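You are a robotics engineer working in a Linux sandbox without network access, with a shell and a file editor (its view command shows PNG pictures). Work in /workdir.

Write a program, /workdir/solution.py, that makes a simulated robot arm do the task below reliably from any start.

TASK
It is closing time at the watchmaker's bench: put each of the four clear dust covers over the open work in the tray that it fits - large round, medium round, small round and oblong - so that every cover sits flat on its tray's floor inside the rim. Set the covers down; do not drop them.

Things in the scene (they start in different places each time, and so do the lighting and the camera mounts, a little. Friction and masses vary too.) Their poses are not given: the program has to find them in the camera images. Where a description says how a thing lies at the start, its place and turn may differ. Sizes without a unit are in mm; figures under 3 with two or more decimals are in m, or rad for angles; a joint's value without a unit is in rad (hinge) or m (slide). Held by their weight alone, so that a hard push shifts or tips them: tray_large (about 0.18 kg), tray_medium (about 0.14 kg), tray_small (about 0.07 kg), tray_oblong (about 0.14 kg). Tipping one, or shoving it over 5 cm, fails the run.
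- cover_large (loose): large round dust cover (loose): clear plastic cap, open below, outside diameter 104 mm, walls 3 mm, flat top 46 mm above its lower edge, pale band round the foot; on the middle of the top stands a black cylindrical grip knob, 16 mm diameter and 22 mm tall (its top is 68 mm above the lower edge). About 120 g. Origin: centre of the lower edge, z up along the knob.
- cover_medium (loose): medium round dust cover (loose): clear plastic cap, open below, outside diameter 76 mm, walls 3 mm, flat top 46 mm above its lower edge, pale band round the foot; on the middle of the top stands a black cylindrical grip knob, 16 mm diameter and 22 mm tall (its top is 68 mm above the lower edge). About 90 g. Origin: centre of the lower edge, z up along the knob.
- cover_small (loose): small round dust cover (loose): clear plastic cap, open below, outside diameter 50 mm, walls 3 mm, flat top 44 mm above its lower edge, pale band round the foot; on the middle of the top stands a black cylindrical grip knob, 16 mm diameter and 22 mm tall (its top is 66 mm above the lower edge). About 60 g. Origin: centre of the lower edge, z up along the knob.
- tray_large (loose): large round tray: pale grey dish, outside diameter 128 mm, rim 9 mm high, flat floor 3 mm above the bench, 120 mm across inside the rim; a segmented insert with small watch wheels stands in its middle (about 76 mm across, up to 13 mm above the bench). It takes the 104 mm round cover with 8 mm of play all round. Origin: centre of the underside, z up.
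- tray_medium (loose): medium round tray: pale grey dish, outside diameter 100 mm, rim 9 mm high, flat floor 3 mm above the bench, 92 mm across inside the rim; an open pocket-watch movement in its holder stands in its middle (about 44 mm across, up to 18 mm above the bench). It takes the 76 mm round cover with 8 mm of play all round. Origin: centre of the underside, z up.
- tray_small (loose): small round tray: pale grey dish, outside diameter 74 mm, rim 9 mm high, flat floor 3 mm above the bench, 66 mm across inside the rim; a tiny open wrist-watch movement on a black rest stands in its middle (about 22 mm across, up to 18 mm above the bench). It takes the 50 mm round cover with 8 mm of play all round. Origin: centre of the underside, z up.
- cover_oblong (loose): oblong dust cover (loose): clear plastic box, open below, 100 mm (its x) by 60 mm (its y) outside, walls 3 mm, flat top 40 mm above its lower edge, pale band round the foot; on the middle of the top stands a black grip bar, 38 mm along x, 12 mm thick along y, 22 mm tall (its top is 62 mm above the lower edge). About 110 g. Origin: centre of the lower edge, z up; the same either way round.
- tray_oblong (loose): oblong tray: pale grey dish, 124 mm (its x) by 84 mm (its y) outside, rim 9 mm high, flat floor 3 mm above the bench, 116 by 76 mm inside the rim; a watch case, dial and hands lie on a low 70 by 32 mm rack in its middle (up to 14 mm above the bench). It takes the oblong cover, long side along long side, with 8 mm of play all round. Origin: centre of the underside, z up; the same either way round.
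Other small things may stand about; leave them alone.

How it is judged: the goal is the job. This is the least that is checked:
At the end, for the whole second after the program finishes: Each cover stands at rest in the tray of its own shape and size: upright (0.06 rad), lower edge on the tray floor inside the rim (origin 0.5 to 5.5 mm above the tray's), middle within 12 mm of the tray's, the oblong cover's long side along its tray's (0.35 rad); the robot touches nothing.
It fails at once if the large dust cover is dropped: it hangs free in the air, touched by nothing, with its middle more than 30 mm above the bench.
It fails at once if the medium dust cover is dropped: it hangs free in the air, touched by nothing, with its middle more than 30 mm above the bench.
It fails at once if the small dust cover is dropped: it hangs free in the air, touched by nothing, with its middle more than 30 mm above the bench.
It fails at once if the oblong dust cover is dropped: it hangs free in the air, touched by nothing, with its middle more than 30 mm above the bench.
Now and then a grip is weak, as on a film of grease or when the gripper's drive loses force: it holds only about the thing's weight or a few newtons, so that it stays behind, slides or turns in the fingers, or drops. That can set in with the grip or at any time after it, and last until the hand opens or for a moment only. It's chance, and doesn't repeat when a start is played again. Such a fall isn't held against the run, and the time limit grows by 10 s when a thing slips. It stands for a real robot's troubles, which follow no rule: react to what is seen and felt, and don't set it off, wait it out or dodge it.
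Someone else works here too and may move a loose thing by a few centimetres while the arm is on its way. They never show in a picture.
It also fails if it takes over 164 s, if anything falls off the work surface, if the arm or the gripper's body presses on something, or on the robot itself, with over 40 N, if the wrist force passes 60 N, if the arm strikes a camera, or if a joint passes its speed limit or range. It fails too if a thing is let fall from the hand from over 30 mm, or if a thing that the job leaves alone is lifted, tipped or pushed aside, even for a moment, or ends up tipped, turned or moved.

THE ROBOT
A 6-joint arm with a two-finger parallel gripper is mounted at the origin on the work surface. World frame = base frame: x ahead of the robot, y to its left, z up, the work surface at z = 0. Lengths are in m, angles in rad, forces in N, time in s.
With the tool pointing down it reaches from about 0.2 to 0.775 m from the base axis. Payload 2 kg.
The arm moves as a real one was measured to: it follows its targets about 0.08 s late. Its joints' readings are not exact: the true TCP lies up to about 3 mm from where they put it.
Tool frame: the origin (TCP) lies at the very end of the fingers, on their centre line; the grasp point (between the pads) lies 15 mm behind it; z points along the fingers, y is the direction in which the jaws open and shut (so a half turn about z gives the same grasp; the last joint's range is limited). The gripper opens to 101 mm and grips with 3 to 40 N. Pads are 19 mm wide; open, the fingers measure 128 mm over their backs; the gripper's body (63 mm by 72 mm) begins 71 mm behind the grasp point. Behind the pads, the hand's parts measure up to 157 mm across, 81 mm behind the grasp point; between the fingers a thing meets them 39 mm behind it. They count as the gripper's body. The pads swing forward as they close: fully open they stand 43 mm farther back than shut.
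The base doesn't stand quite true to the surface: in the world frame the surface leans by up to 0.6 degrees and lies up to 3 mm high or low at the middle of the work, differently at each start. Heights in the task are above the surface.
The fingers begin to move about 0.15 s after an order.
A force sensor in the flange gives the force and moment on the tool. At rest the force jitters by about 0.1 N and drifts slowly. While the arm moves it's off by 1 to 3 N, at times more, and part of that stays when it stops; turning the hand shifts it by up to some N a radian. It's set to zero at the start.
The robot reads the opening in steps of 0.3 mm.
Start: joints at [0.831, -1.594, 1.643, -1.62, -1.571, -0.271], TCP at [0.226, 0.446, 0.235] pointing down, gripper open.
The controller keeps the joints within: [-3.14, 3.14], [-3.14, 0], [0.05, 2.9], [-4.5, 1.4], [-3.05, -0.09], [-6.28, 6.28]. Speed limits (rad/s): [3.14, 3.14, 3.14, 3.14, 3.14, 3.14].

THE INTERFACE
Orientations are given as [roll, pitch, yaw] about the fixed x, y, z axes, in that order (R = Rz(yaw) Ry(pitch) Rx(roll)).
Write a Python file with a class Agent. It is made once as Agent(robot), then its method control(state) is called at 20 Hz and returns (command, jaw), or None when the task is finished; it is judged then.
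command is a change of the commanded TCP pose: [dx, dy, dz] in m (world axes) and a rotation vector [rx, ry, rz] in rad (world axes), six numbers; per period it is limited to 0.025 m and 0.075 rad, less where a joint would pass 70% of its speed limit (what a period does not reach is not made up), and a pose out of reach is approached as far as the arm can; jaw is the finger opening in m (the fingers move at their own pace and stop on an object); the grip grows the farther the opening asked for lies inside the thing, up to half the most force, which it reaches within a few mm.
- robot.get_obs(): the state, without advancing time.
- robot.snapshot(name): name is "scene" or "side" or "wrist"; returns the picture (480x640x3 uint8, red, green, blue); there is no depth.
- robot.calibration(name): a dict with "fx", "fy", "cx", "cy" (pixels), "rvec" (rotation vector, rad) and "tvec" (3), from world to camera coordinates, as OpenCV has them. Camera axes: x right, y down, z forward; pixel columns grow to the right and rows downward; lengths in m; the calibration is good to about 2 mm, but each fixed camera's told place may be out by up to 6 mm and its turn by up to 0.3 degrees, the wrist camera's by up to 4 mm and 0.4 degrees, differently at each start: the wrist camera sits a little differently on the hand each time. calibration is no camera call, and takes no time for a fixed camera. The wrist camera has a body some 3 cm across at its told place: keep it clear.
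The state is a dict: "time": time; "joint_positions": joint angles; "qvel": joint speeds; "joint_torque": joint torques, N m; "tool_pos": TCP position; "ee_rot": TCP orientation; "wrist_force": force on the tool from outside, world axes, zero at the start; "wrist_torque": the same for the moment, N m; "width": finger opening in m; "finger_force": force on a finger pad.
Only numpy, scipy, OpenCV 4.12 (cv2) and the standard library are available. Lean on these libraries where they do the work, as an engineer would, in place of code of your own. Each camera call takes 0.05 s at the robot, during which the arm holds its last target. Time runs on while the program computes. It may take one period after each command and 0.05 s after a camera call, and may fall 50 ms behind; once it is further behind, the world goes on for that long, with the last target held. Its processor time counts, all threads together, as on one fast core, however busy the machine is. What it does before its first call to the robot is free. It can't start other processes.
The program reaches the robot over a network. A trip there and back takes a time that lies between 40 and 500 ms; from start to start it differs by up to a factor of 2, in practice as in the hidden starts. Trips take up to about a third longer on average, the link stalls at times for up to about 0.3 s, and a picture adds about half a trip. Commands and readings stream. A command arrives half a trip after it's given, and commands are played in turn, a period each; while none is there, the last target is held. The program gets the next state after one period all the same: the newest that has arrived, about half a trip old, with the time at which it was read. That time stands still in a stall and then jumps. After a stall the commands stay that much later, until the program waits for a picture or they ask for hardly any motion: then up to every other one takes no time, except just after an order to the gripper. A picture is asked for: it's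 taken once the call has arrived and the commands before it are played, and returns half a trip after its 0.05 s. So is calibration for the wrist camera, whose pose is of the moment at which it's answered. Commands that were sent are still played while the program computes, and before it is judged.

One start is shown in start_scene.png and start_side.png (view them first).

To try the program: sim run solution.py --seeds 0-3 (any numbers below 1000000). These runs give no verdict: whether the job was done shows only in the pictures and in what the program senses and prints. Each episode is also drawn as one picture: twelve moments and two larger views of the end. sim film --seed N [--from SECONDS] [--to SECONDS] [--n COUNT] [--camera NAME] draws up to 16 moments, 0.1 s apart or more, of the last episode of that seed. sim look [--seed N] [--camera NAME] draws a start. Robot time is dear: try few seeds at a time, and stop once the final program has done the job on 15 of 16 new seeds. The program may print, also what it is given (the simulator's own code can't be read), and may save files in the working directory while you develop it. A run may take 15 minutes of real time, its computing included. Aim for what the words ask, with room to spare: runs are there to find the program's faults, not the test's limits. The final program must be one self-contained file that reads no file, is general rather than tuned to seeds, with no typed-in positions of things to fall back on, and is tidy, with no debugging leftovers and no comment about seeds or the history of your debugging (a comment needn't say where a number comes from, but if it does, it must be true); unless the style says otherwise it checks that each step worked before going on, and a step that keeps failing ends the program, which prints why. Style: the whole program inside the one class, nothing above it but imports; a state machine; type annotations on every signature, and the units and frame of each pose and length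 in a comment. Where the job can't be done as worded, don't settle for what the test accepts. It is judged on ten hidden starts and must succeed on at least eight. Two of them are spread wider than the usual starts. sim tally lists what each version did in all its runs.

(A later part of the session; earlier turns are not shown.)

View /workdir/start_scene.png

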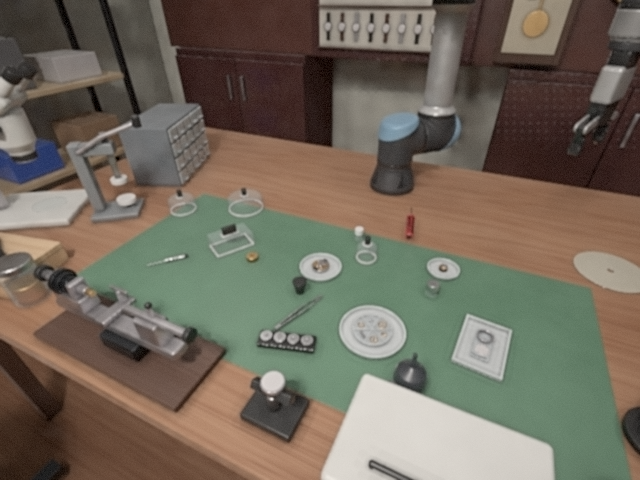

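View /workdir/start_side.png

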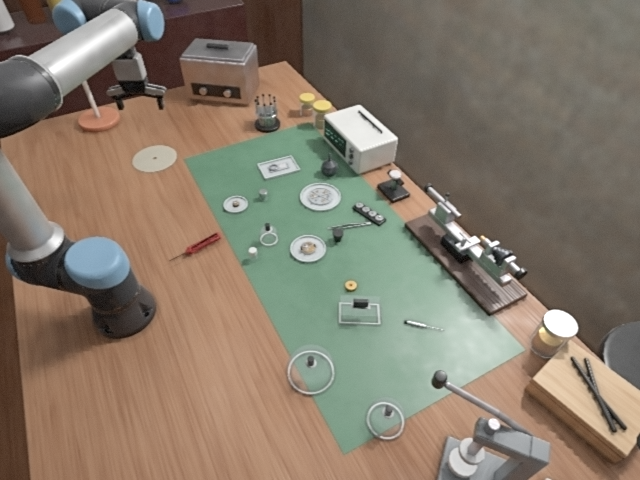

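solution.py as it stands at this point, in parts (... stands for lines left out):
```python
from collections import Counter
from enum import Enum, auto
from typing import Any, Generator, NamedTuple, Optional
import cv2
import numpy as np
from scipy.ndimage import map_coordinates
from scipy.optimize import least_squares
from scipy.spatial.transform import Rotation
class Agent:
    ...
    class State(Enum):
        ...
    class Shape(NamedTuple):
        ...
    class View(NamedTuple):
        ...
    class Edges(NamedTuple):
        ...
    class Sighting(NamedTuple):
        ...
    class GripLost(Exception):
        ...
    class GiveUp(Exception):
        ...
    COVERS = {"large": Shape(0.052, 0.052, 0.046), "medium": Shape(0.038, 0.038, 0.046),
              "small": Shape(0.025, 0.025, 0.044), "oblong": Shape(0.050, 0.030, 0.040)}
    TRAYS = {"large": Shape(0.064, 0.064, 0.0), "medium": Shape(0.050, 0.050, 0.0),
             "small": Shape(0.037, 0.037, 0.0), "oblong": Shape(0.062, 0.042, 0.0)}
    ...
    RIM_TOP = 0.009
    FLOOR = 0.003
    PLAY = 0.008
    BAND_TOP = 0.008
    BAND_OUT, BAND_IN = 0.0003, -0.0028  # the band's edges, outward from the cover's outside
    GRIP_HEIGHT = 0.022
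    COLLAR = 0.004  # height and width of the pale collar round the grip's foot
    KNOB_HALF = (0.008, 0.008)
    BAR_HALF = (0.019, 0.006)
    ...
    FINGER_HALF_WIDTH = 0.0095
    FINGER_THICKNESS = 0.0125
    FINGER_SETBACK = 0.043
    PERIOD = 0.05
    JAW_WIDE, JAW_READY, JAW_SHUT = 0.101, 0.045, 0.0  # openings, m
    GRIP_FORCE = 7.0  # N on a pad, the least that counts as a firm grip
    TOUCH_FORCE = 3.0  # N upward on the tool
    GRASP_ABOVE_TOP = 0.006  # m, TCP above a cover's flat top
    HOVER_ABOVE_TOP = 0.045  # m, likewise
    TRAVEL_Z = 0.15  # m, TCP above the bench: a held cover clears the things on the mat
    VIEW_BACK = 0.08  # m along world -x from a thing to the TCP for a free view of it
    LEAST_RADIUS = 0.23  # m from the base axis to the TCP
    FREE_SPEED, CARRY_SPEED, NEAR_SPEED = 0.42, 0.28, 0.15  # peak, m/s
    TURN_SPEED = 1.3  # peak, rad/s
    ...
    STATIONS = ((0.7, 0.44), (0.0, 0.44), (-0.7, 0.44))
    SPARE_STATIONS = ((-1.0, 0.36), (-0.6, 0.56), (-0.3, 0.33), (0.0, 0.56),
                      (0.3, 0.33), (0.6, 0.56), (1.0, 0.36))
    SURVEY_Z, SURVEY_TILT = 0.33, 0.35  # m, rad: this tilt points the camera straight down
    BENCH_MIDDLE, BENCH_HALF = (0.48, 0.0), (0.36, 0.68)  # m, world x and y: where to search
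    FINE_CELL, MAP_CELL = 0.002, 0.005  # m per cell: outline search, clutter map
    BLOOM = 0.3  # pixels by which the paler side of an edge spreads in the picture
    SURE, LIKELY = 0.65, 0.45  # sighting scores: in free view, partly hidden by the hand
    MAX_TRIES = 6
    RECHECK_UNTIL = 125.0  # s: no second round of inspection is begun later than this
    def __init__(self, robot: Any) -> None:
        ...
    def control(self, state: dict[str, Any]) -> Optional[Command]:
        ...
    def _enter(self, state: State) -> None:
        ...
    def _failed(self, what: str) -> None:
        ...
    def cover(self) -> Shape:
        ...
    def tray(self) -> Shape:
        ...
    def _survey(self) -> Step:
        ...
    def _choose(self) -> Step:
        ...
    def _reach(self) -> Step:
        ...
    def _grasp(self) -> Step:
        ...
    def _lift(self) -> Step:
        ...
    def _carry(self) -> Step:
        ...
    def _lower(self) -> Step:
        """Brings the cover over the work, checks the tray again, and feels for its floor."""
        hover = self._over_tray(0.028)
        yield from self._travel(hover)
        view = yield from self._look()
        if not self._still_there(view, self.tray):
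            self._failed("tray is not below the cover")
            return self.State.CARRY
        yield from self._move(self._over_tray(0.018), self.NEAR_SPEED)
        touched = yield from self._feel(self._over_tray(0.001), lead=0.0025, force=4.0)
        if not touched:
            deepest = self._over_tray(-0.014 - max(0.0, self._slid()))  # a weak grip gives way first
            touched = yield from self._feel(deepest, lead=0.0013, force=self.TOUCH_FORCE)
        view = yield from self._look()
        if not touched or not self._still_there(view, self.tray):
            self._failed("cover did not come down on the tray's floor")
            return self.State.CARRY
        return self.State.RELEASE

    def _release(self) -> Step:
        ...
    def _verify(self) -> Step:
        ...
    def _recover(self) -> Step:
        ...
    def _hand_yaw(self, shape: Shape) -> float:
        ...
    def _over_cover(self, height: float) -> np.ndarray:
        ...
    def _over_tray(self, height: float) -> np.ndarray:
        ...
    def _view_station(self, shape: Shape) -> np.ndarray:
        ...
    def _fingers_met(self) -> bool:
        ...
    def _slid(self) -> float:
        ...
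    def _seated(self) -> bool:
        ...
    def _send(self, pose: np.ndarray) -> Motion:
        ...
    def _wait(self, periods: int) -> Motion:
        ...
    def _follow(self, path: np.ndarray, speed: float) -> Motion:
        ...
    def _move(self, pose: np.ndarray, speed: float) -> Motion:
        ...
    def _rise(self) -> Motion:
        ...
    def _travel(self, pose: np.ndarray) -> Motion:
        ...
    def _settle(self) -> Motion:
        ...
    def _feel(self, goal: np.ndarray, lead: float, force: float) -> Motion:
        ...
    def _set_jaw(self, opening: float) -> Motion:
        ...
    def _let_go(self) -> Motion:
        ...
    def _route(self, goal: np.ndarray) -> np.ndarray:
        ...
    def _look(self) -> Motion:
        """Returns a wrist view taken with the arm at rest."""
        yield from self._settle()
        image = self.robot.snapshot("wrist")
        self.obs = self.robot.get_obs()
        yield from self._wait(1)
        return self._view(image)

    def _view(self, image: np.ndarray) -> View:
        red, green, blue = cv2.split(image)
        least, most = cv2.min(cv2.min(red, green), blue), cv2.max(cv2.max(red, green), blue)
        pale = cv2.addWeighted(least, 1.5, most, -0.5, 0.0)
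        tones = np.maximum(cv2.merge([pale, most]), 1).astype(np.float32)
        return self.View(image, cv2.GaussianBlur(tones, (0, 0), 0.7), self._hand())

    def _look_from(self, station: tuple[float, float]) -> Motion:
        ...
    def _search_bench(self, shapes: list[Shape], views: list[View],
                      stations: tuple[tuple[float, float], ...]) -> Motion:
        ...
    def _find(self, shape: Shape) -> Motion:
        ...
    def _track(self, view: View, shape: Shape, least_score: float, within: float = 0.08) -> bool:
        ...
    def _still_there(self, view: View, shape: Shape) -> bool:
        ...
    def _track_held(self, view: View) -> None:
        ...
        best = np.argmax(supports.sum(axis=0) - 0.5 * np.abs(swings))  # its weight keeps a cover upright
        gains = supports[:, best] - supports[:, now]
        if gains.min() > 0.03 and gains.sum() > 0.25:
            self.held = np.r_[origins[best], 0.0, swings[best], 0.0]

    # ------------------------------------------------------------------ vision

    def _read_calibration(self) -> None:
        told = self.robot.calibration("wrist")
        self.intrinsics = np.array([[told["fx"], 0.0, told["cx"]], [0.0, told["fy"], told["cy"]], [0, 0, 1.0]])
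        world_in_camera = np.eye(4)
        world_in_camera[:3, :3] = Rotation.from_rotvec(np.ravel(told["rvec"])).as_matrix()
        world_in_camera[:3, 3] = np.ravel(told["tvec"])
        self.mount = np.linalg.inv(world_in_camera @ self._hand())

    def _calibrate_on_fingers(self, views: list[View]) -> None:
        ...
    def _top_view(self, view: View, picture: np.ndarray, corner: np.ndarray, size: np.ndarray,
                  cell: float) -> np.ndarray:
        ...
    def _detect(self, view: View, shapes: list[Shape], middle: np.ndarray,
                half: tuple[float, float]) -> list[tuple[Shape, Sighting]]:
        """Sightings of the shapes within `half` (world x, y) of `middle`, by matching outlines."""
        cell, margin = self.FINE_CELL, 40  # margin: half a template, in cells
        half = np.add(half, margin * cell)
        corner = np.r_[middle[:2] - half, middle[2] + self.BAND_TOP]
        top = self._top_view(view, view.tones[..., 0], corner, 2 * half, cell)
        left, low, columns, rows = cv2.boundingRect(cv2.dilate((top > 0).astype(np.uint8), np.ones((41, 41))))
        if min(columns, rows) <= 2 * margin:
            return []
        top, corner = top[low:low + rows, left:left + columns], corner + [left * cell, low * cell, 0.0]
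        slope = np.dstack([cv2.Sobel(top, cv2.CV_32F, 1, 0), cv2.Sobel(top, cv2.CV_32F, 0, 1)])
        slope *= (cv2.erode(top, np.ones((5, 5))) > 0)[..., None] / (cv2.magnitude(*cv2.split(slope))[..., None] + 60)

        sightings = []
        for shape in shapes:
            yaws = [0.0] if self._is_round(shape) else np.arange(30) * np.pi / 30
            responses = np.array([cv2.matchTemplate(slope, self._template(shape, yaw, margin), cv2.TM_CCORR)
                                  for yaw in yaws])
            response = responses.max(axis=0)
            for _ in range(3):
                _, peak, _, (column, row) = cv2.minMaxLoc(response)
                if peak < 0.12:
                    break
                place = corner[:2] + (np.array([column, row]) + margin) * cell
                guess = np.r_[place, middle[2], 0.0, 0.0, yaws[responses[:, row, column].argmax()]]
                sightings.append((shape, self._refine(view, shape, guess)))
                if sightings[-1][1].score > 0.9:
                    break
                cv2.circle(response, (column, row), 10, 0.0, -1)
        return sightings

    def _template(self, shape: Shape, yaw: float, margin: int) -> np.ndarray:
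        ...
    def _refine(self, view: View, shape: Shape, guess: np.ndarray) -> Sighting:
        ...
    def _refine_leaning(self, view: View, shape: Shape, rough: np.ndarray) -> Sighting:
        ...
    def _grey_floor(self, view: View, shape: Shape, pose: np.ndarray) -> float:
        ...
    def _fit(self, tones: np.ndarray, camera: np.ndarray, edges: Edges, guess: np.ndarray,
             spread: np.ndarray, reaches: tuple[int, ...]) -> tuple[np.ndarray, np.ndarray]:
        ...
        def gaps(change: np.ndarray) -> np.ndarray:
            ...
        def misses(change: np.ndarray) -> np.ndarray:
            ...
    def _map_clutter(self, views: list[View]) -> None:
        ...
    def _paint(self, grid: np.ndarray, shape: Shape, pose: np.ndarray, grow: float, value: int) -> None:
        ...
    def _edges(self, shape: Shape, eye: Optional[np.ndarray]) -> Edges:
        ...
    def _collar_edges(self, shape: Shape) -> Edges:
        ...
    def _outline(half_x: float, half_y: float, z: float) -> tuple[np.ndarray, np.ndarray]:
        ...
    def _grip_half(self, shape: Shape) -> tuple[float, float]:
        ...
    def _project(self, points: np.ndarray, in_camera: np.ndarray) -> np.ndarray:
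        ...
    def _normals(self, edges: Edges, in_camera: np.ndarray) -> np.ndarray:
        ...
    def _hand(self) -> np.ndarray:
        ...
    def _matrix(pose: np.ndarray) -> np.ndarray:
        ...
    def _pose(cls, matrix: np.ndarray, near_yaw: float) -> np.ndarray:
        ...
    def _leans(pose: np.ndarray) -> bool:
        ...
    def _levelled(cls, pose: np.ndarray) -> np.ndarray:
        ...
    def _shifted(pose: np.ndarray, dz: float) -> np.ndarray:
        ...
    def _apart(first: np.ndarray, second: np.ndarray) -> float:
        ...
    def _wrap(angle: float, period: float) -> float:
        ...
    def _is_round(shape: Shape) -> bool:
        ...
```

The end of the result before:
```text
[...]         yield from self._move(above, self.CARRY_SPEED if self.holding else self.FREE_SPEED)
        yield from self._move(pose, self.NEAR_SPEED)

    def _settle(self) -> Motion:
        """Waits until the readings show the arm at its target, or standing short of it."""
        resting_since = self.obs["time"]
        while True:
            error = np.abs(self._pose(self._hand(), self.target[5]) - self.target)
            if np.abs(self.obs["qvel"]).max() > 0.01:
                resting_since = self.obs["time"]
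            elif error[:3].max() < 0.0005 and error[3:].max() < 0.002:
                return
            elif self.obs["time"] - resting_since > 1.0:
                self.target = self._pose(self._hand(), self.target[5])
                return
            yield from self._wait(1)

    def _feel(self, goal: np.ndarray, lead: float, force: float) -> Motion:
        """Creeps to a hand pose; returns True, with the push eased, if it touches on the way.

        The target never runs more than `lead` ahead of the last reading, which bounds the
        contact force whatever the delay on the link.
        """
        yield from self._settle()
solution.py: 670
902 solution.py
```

```bash
cd /workdir; sed -n 668,671p solution.py; python3 - <<'E'
s=open('solution.py').read()
def rep(a,b):
    global s
    assert a in s,a
    s=s.replace(a,b)
rep("""        slope *= (cv2.erode(top, np.ones((5, 5))) > 0)[..., None] / (cv2.magnitude(*cv2.split(slope))[..., None] + 60)
""","""        in_picture = cv2.erode(top, np.ones((5, 5))) > 0
        slope *= (in_picture / (cv2.magnitude(*cv2.split(slope)) + 60))[..., None]  # evens out the contrast
""")
rep("""    def _view(self, image: np.ndarray) -> View:
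""","""    def _view(self, image: np.ndarray) -> View:
        \"\"\"Prepares a picture taken from the hand's present pose.\"\"\"
""")
rep("""    def _read_calibration(self) -> None:
""","""    def _read_calibration(self) -> None:
        \"\"\"Takes the wrist camera's told intrinsics and its told pose on the hand.\"\"\"
""")
rep("""        if not touched or not self._still_there(view, self.tray):""","""        if not (touched and self._still_there(view, self.tray)):""")
open('solution.py','w').write(s)
E
awk 'length>112{print FILENAME": "FNR}' solution.py; sim run solution.py --seeds 100-107
```

```text
        top, corner = top[low:low + rows, left:left + columns], corner + [left * cell, low * cell, 0.0]
        slope = np.dstack([cv2.Sobel(top, cv2.CV_32F, 1, 0), cv2.Sobel(top, cv2.CV_32F, 0, 1)])
        slope *= (cv2.erode(top, np.ones((5, 5))) > 0)[..., None] / (cv2.magnitude(*cv2.split(slope))[..., None] + 60)

seed 100: ran (106.55 s, 2.97 s of it while the program computed)
  peaks (forces smoothed over 0.04 s; joint_speed as a share of its limit): {'wrist_N': 17.35, 'joint_speed': 0.38}
  printed:
    All four covers were seen seated in their trays.
seed 101: ran (110.99 s, 2.97 s of it while the program computed)
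  peaks (forces smoothed over 0.04 s; joint_speed as a share of its limit): {'wrist_N': 12.67, 'joint_speed': 0.42}
  printed:
    78.4 s, large: cover slides in the fingers
    All four covers were seen seated in their trays.
seed 102: ran (117.52 s, 2.73 s of it while the program computed)
  peaks (forces smoothed over 0.04 s; joint_speed as a share of its limit): {'wrist_N': 15.39, 'joint_speed': 0.45}; upsets: ['cover_large was moved 26 mm at 52.4 s']
  printed:
    16.1 s, medium: cover slides in the fingers
    64.4 s, large: cover has moved
    All four covers were seen seated in their trays.
seed 103: ran (114.62 s, 3.12 s of it while the program computed)
  peaks (forces smoothed over 0.04 s; joint_speed as a share of its limit): {'wrist_N': 14.21, 'joint_speed': 0.63}; upsets: ['cover_large was moved 18 mm at 45.8 s']
  printed:
    58.5 s, large: cover has moved
    All four covers were seen seated in their trays.
seed 104: ran (101.61 s, 3.02 s of it while the program computed)
  peaks (forces smoothed over 0.04 s; joint_speed as a share of its limit): {'wrist_N': 11.43, 'joint_speed': 0.38}
  printed:
    All four covers were seen seated in their trays.
seed 105: ran (107.71 s, 3.09 s of it while the program computed)
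  peaks (forces smoothed over 0.04 s; joint_speed as a share of its limit): {'wrist_N': 16.73, 'joint_speed': 0.42}; upsets: ['cover_large was moved 29 mm at 35.1 s']
  printed:
    55.1 s, large: cover has moved
    All four covers were seen seated in their trays.
seed 106: ran (121.53 s, 3.37 s of it while the program computed)
  peaks (forces smoothed over 0.04 s; joint_speed as a share of its limit): {'wrist_N': 16.45, 'joint_speed': 0.5}
  printed:
    86.9 s, small: cover slides in the fingers
    All four covers were seen seated in their trays.
seed 107: ran (101.33 s, 2.79 s of it while the program computed)
  peaks (forces smoothed over 0.04 s; joint_speed as a share of its limit): {'wrist_N': 28.37, 'joint_speed': 0.41}
  printed:
    All four covers were seen seated in their trays.
seed 100 drawn, picture: /workdir/pics/film_24_100.png
seed 101 drawn, picture: /workdir/pics/film_24_101.png
seed 102 drawn, picture: /workdir/pics/film_24_102.png
seed 103 drawn, picture: /workdir/pics/film_24_103.png
seed 104 drawn, picture: /workdir/pics/film_24_104.png
seed 105 drawn, picture: /workdir/pics/film_24_105.png
seed 106 drawn, picture: /workdir/pics/film_24_106.png
seed 107 drawn, picture: /workdir/pics/film_24_107.png
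8 run
```

```bash
cd /workdir; sim run solution.py --seeds 108-115
```

```text
seed 108: ran (106.12 s, 2.88 s of it while the program computed)
  peaks (forces smoothed over 0.04 s; joint_speed as a share of its limit): {'wrist_N': 21.1, 'joint_speed': 0.36}; upsets: ['cover_large was moved 27 mm at 31.1 s']
  printed:
    55.4 s, large: cover has moved
    All four covers were seen seated in their trays.
seed 109: ran (108.63 s, 3.1 s of it while the program computed)
  peaks (forces smoothed over 0.04 s; joint_speed as a share of its limit): {'wrist_N': 16.7, 'joint_speed': 0.38}
  printed:
    All four covers were seen seated in their trays.
seed 110: ran (113.33 s, 3.11 s of it while the program computed)
  peaks (forces smoothed over 0.04 s; joint_speed as a share of its limit): {'wrist_N': 13.61, 'joint_speed': 0.35}
  printed:
    58.7 s, small: cover slides in the fingers
    All four covers were seen seated in their trays.
seed 111: ran (125.69 s, 2.92 s of it while the program computed)
  peaks (forces smoothed over 0.04 s; joint_speed as a share of its limit): {'wrist_N': 14.2, 'joint_speed': 0.35}
  printed:
    36.1 s, small: cover slides in the fingers
    93.0 s, medium: cover slides in the fingers
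    All four covers were seen seated in their trays.
seed 112: ran (110.31 s, 3.21 s of it while the program computed)
  peaks (forces smoothed over 0.04 s; joint_speed as a share of its limit): {'wrist_N': 13.69, 'joint_speed': 0.5}
  printed:
    All four covers were seen seated in their trays.
seed 113: ran (126.51 s, 3.06 s of it while the program computed)
  peaks (forces smoothed over 0.04 s; joint_speed as a share of its limit): {'wrist_N': 16.92, 'joint_speed': 0.34}
  printed:
    16.8 s, oblong: cover slides in the fingers
    52.8 s, small: cover slipped from the fingers
    All four covers were seen seated in their trays.
seed 114: ran (110.53 s, 2.73 s of it while the program computed)
  peaks (forces smoothed over 0.04 s; joint_speed as a share of its limit): {'wrist_N': 17.72, 'joint_speed': 0.37}
  printed:
    All four covers were seen seated in their trays.
seed 115: ran (105.97 s, 2.96 s of it while the program computed)
  peaks (forces smoothed over 0.04 s; joint_speed as a share of its limit): {'wrist_N': 14.92, 'joint_speed': 0.45}
  printed:
    All four covers were seen seated in their trays.
seed 108 drawn, picture: /workdir/pics/film_32_108.png
seed 109 drawn, picture: /workdir/pics/film_32_109.png
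seed 110 drawn, picture: /workdir/pics/film_32_110.png
seed 111 drawn, picture: /workdir/pics/film_32_111.png
seed 112 drawn, picture: /workdir/pics/film_32_112.png
seed 113 drawn, picture: /workdir/pics/film_32_113.png
seed 114 drawn, picture: /workdir/pics/film_32_114.png
seed 115 drawn, picture: /workdir/pics/film_32_115.png
8 run
```

```bash
cd /workdir; python3 - <<'E'
import cv2,numpy as np,glob
F=sorted(glob.glob('pics/film_24_*.png'))+sorted(glob.glob('pics/film_32_*.png'))
for n,G in (('a',F[:8]),('b',F[8:])):
    I=[]
    for f in G:
        im=cv2.imread(f);e=cv2.resize(im[675:],None,fx=.85,fy=.85,interpolation=cv2.INTER_AREA);cv2.putText(e,f[-7:-4],(5,50),0,.8,(0,255,255),2);I.append(e)
    cv2.imwrite(n+'.png',np.vstack([np.hstack(I[k:k+2]) for k in range(0,8,2)]))
E
sim film --seed 113 --from 51.5 --to 57 --n 12 --camera wrist; sim tally
```

View /workdir/a.png

View /workdir/b.png

```text
picture: /workdir/pics/part_1_113.png
version 1, dev/probe0.py: 1 runs, on seeds 1; peak wrist force 2 N, highest fall 0 mm, largest shift of a thing to be left alone 0 mm
version 2, dev/probe1.py: 4 runs, on seeds 1-4; peak wrist force 3 N, highest fall 0 mm, largest shift of a thing to be left alone 0 mm
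version 3, dev/probe2.py: 1 runs, on seeds 4; peak wrist force 21 N, highest fall 0 mm, largest shift of a thing to be left alone 0 mm
version 4, dev/dbg.py: 2 runs, on seeds 1-2; peak wrist force 15 N, highest fall 0 mm, largest shift of a thing to be left alone 0 mm
version 5, dev/dbg.py: 6 runs, on seeds 10-15; peak wrist force 16 N, highest fall 0 mm, largest shift of a thing to be left alone 0 mm
version 6, dev/dbg.py: 1 runs, on seeds 11; peak wrist force 12 N, highest fall 0 mm, largest shift of a thing to be left alone 0 mm
version 7, dev/inj.py: 1 runs, on seeds 15; peak wrist force 27 N, highest fall 0 mm, largest shift of a thing to be left alone 0 mm
version 8, solution.py as it stands: 16 runs, on seeds 100-115; peak wrist force 28 N, highest fall 0 mm, largest shift of a thing to be left alone 0 mm
```

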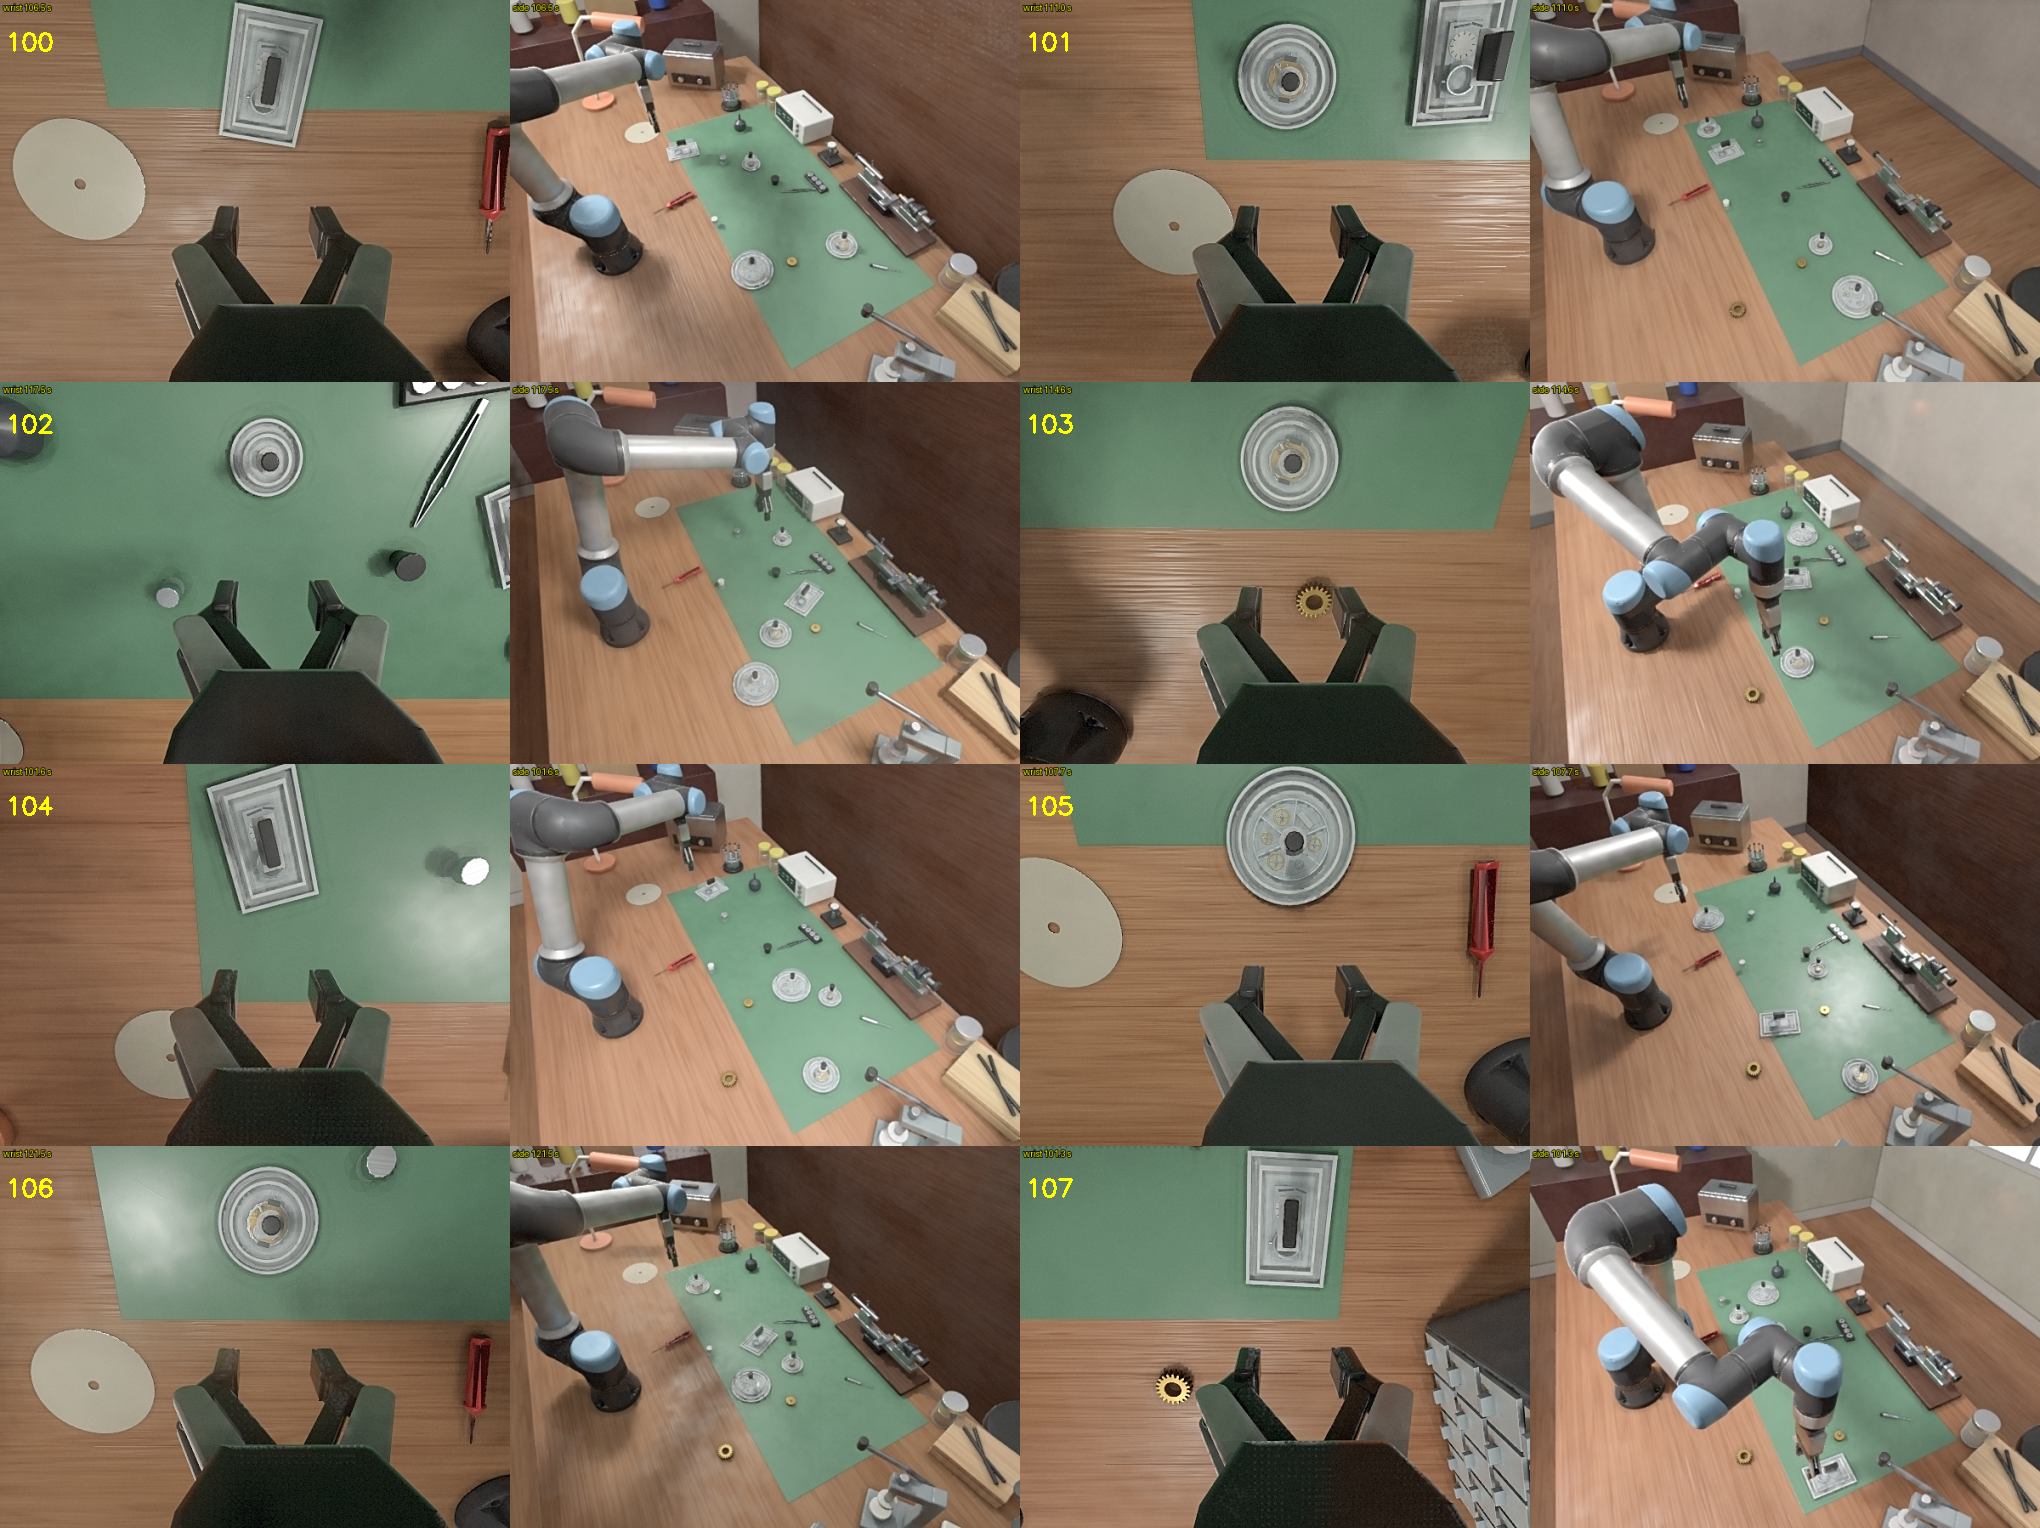

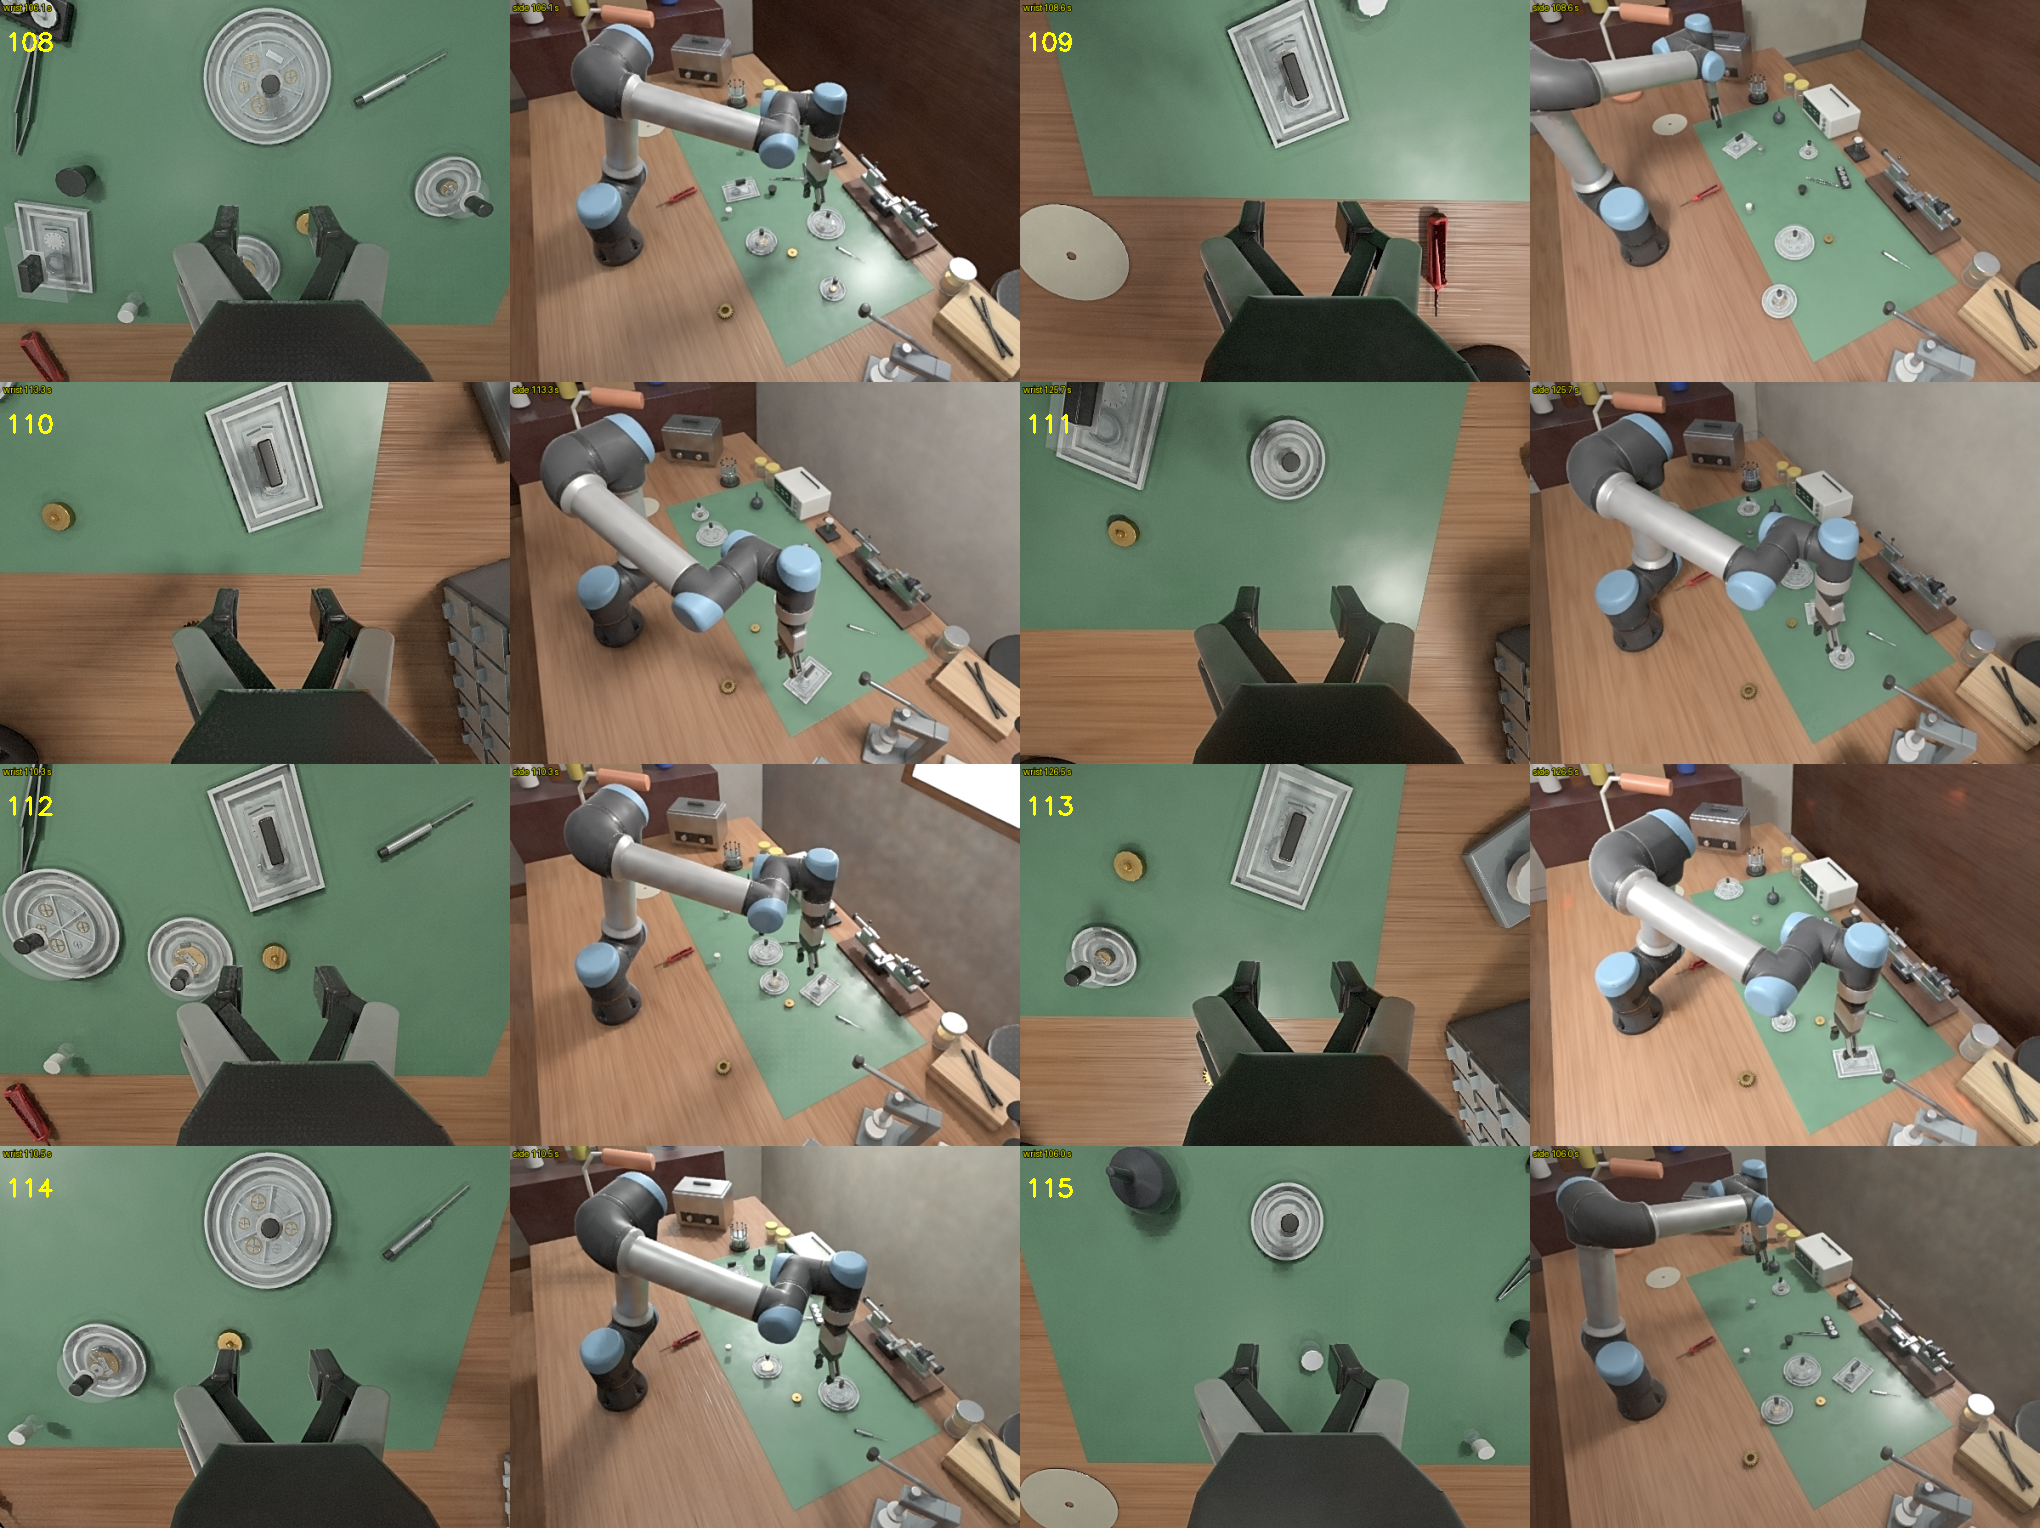

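View /workdir/pics/part_1_113.png

```bash
cd /workdir; grep -nE 'seed|pickle|open\(|debug|TODO' solution.py; head -12 solution.py; rm -f a.png b.png; rm -rf __pycache__
```

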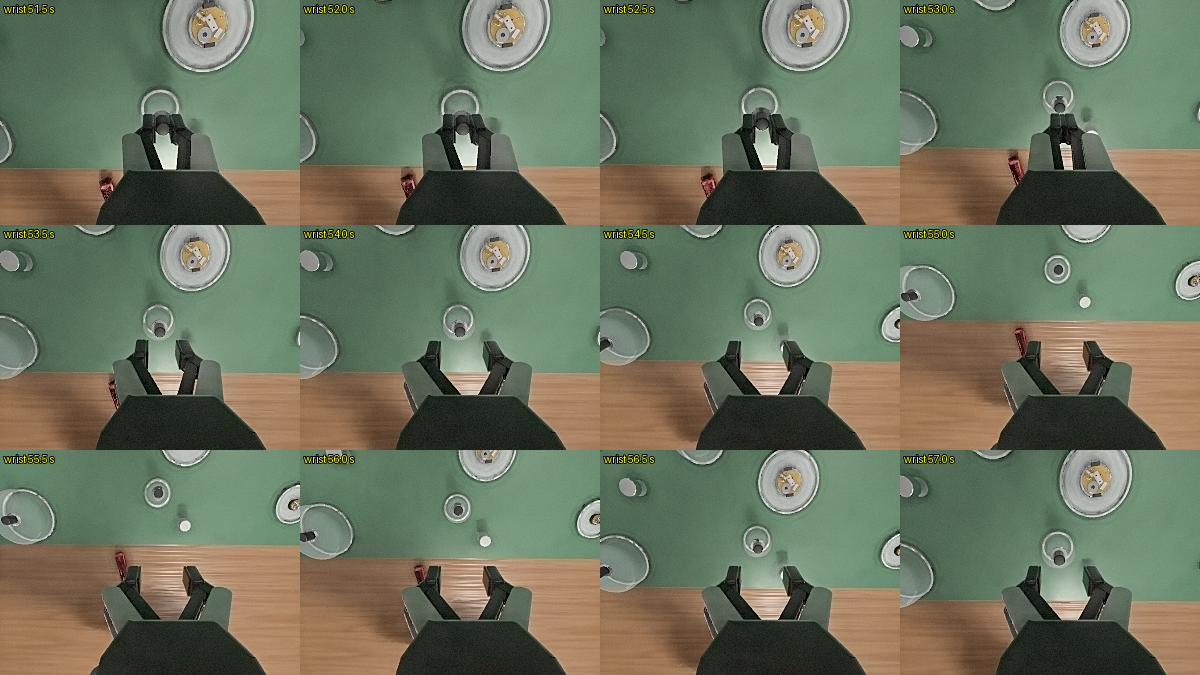

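```text
from collections import Counter
from enum import Enum, auto
from typing import Any, Generator, NamedTuple, Optional

import cv2
import numpy as np
from scipy.ndimage import map_coordinates
from scipy.optimize import least_squares
from scipy.spatial.transform import Rotation


class Agent:
```

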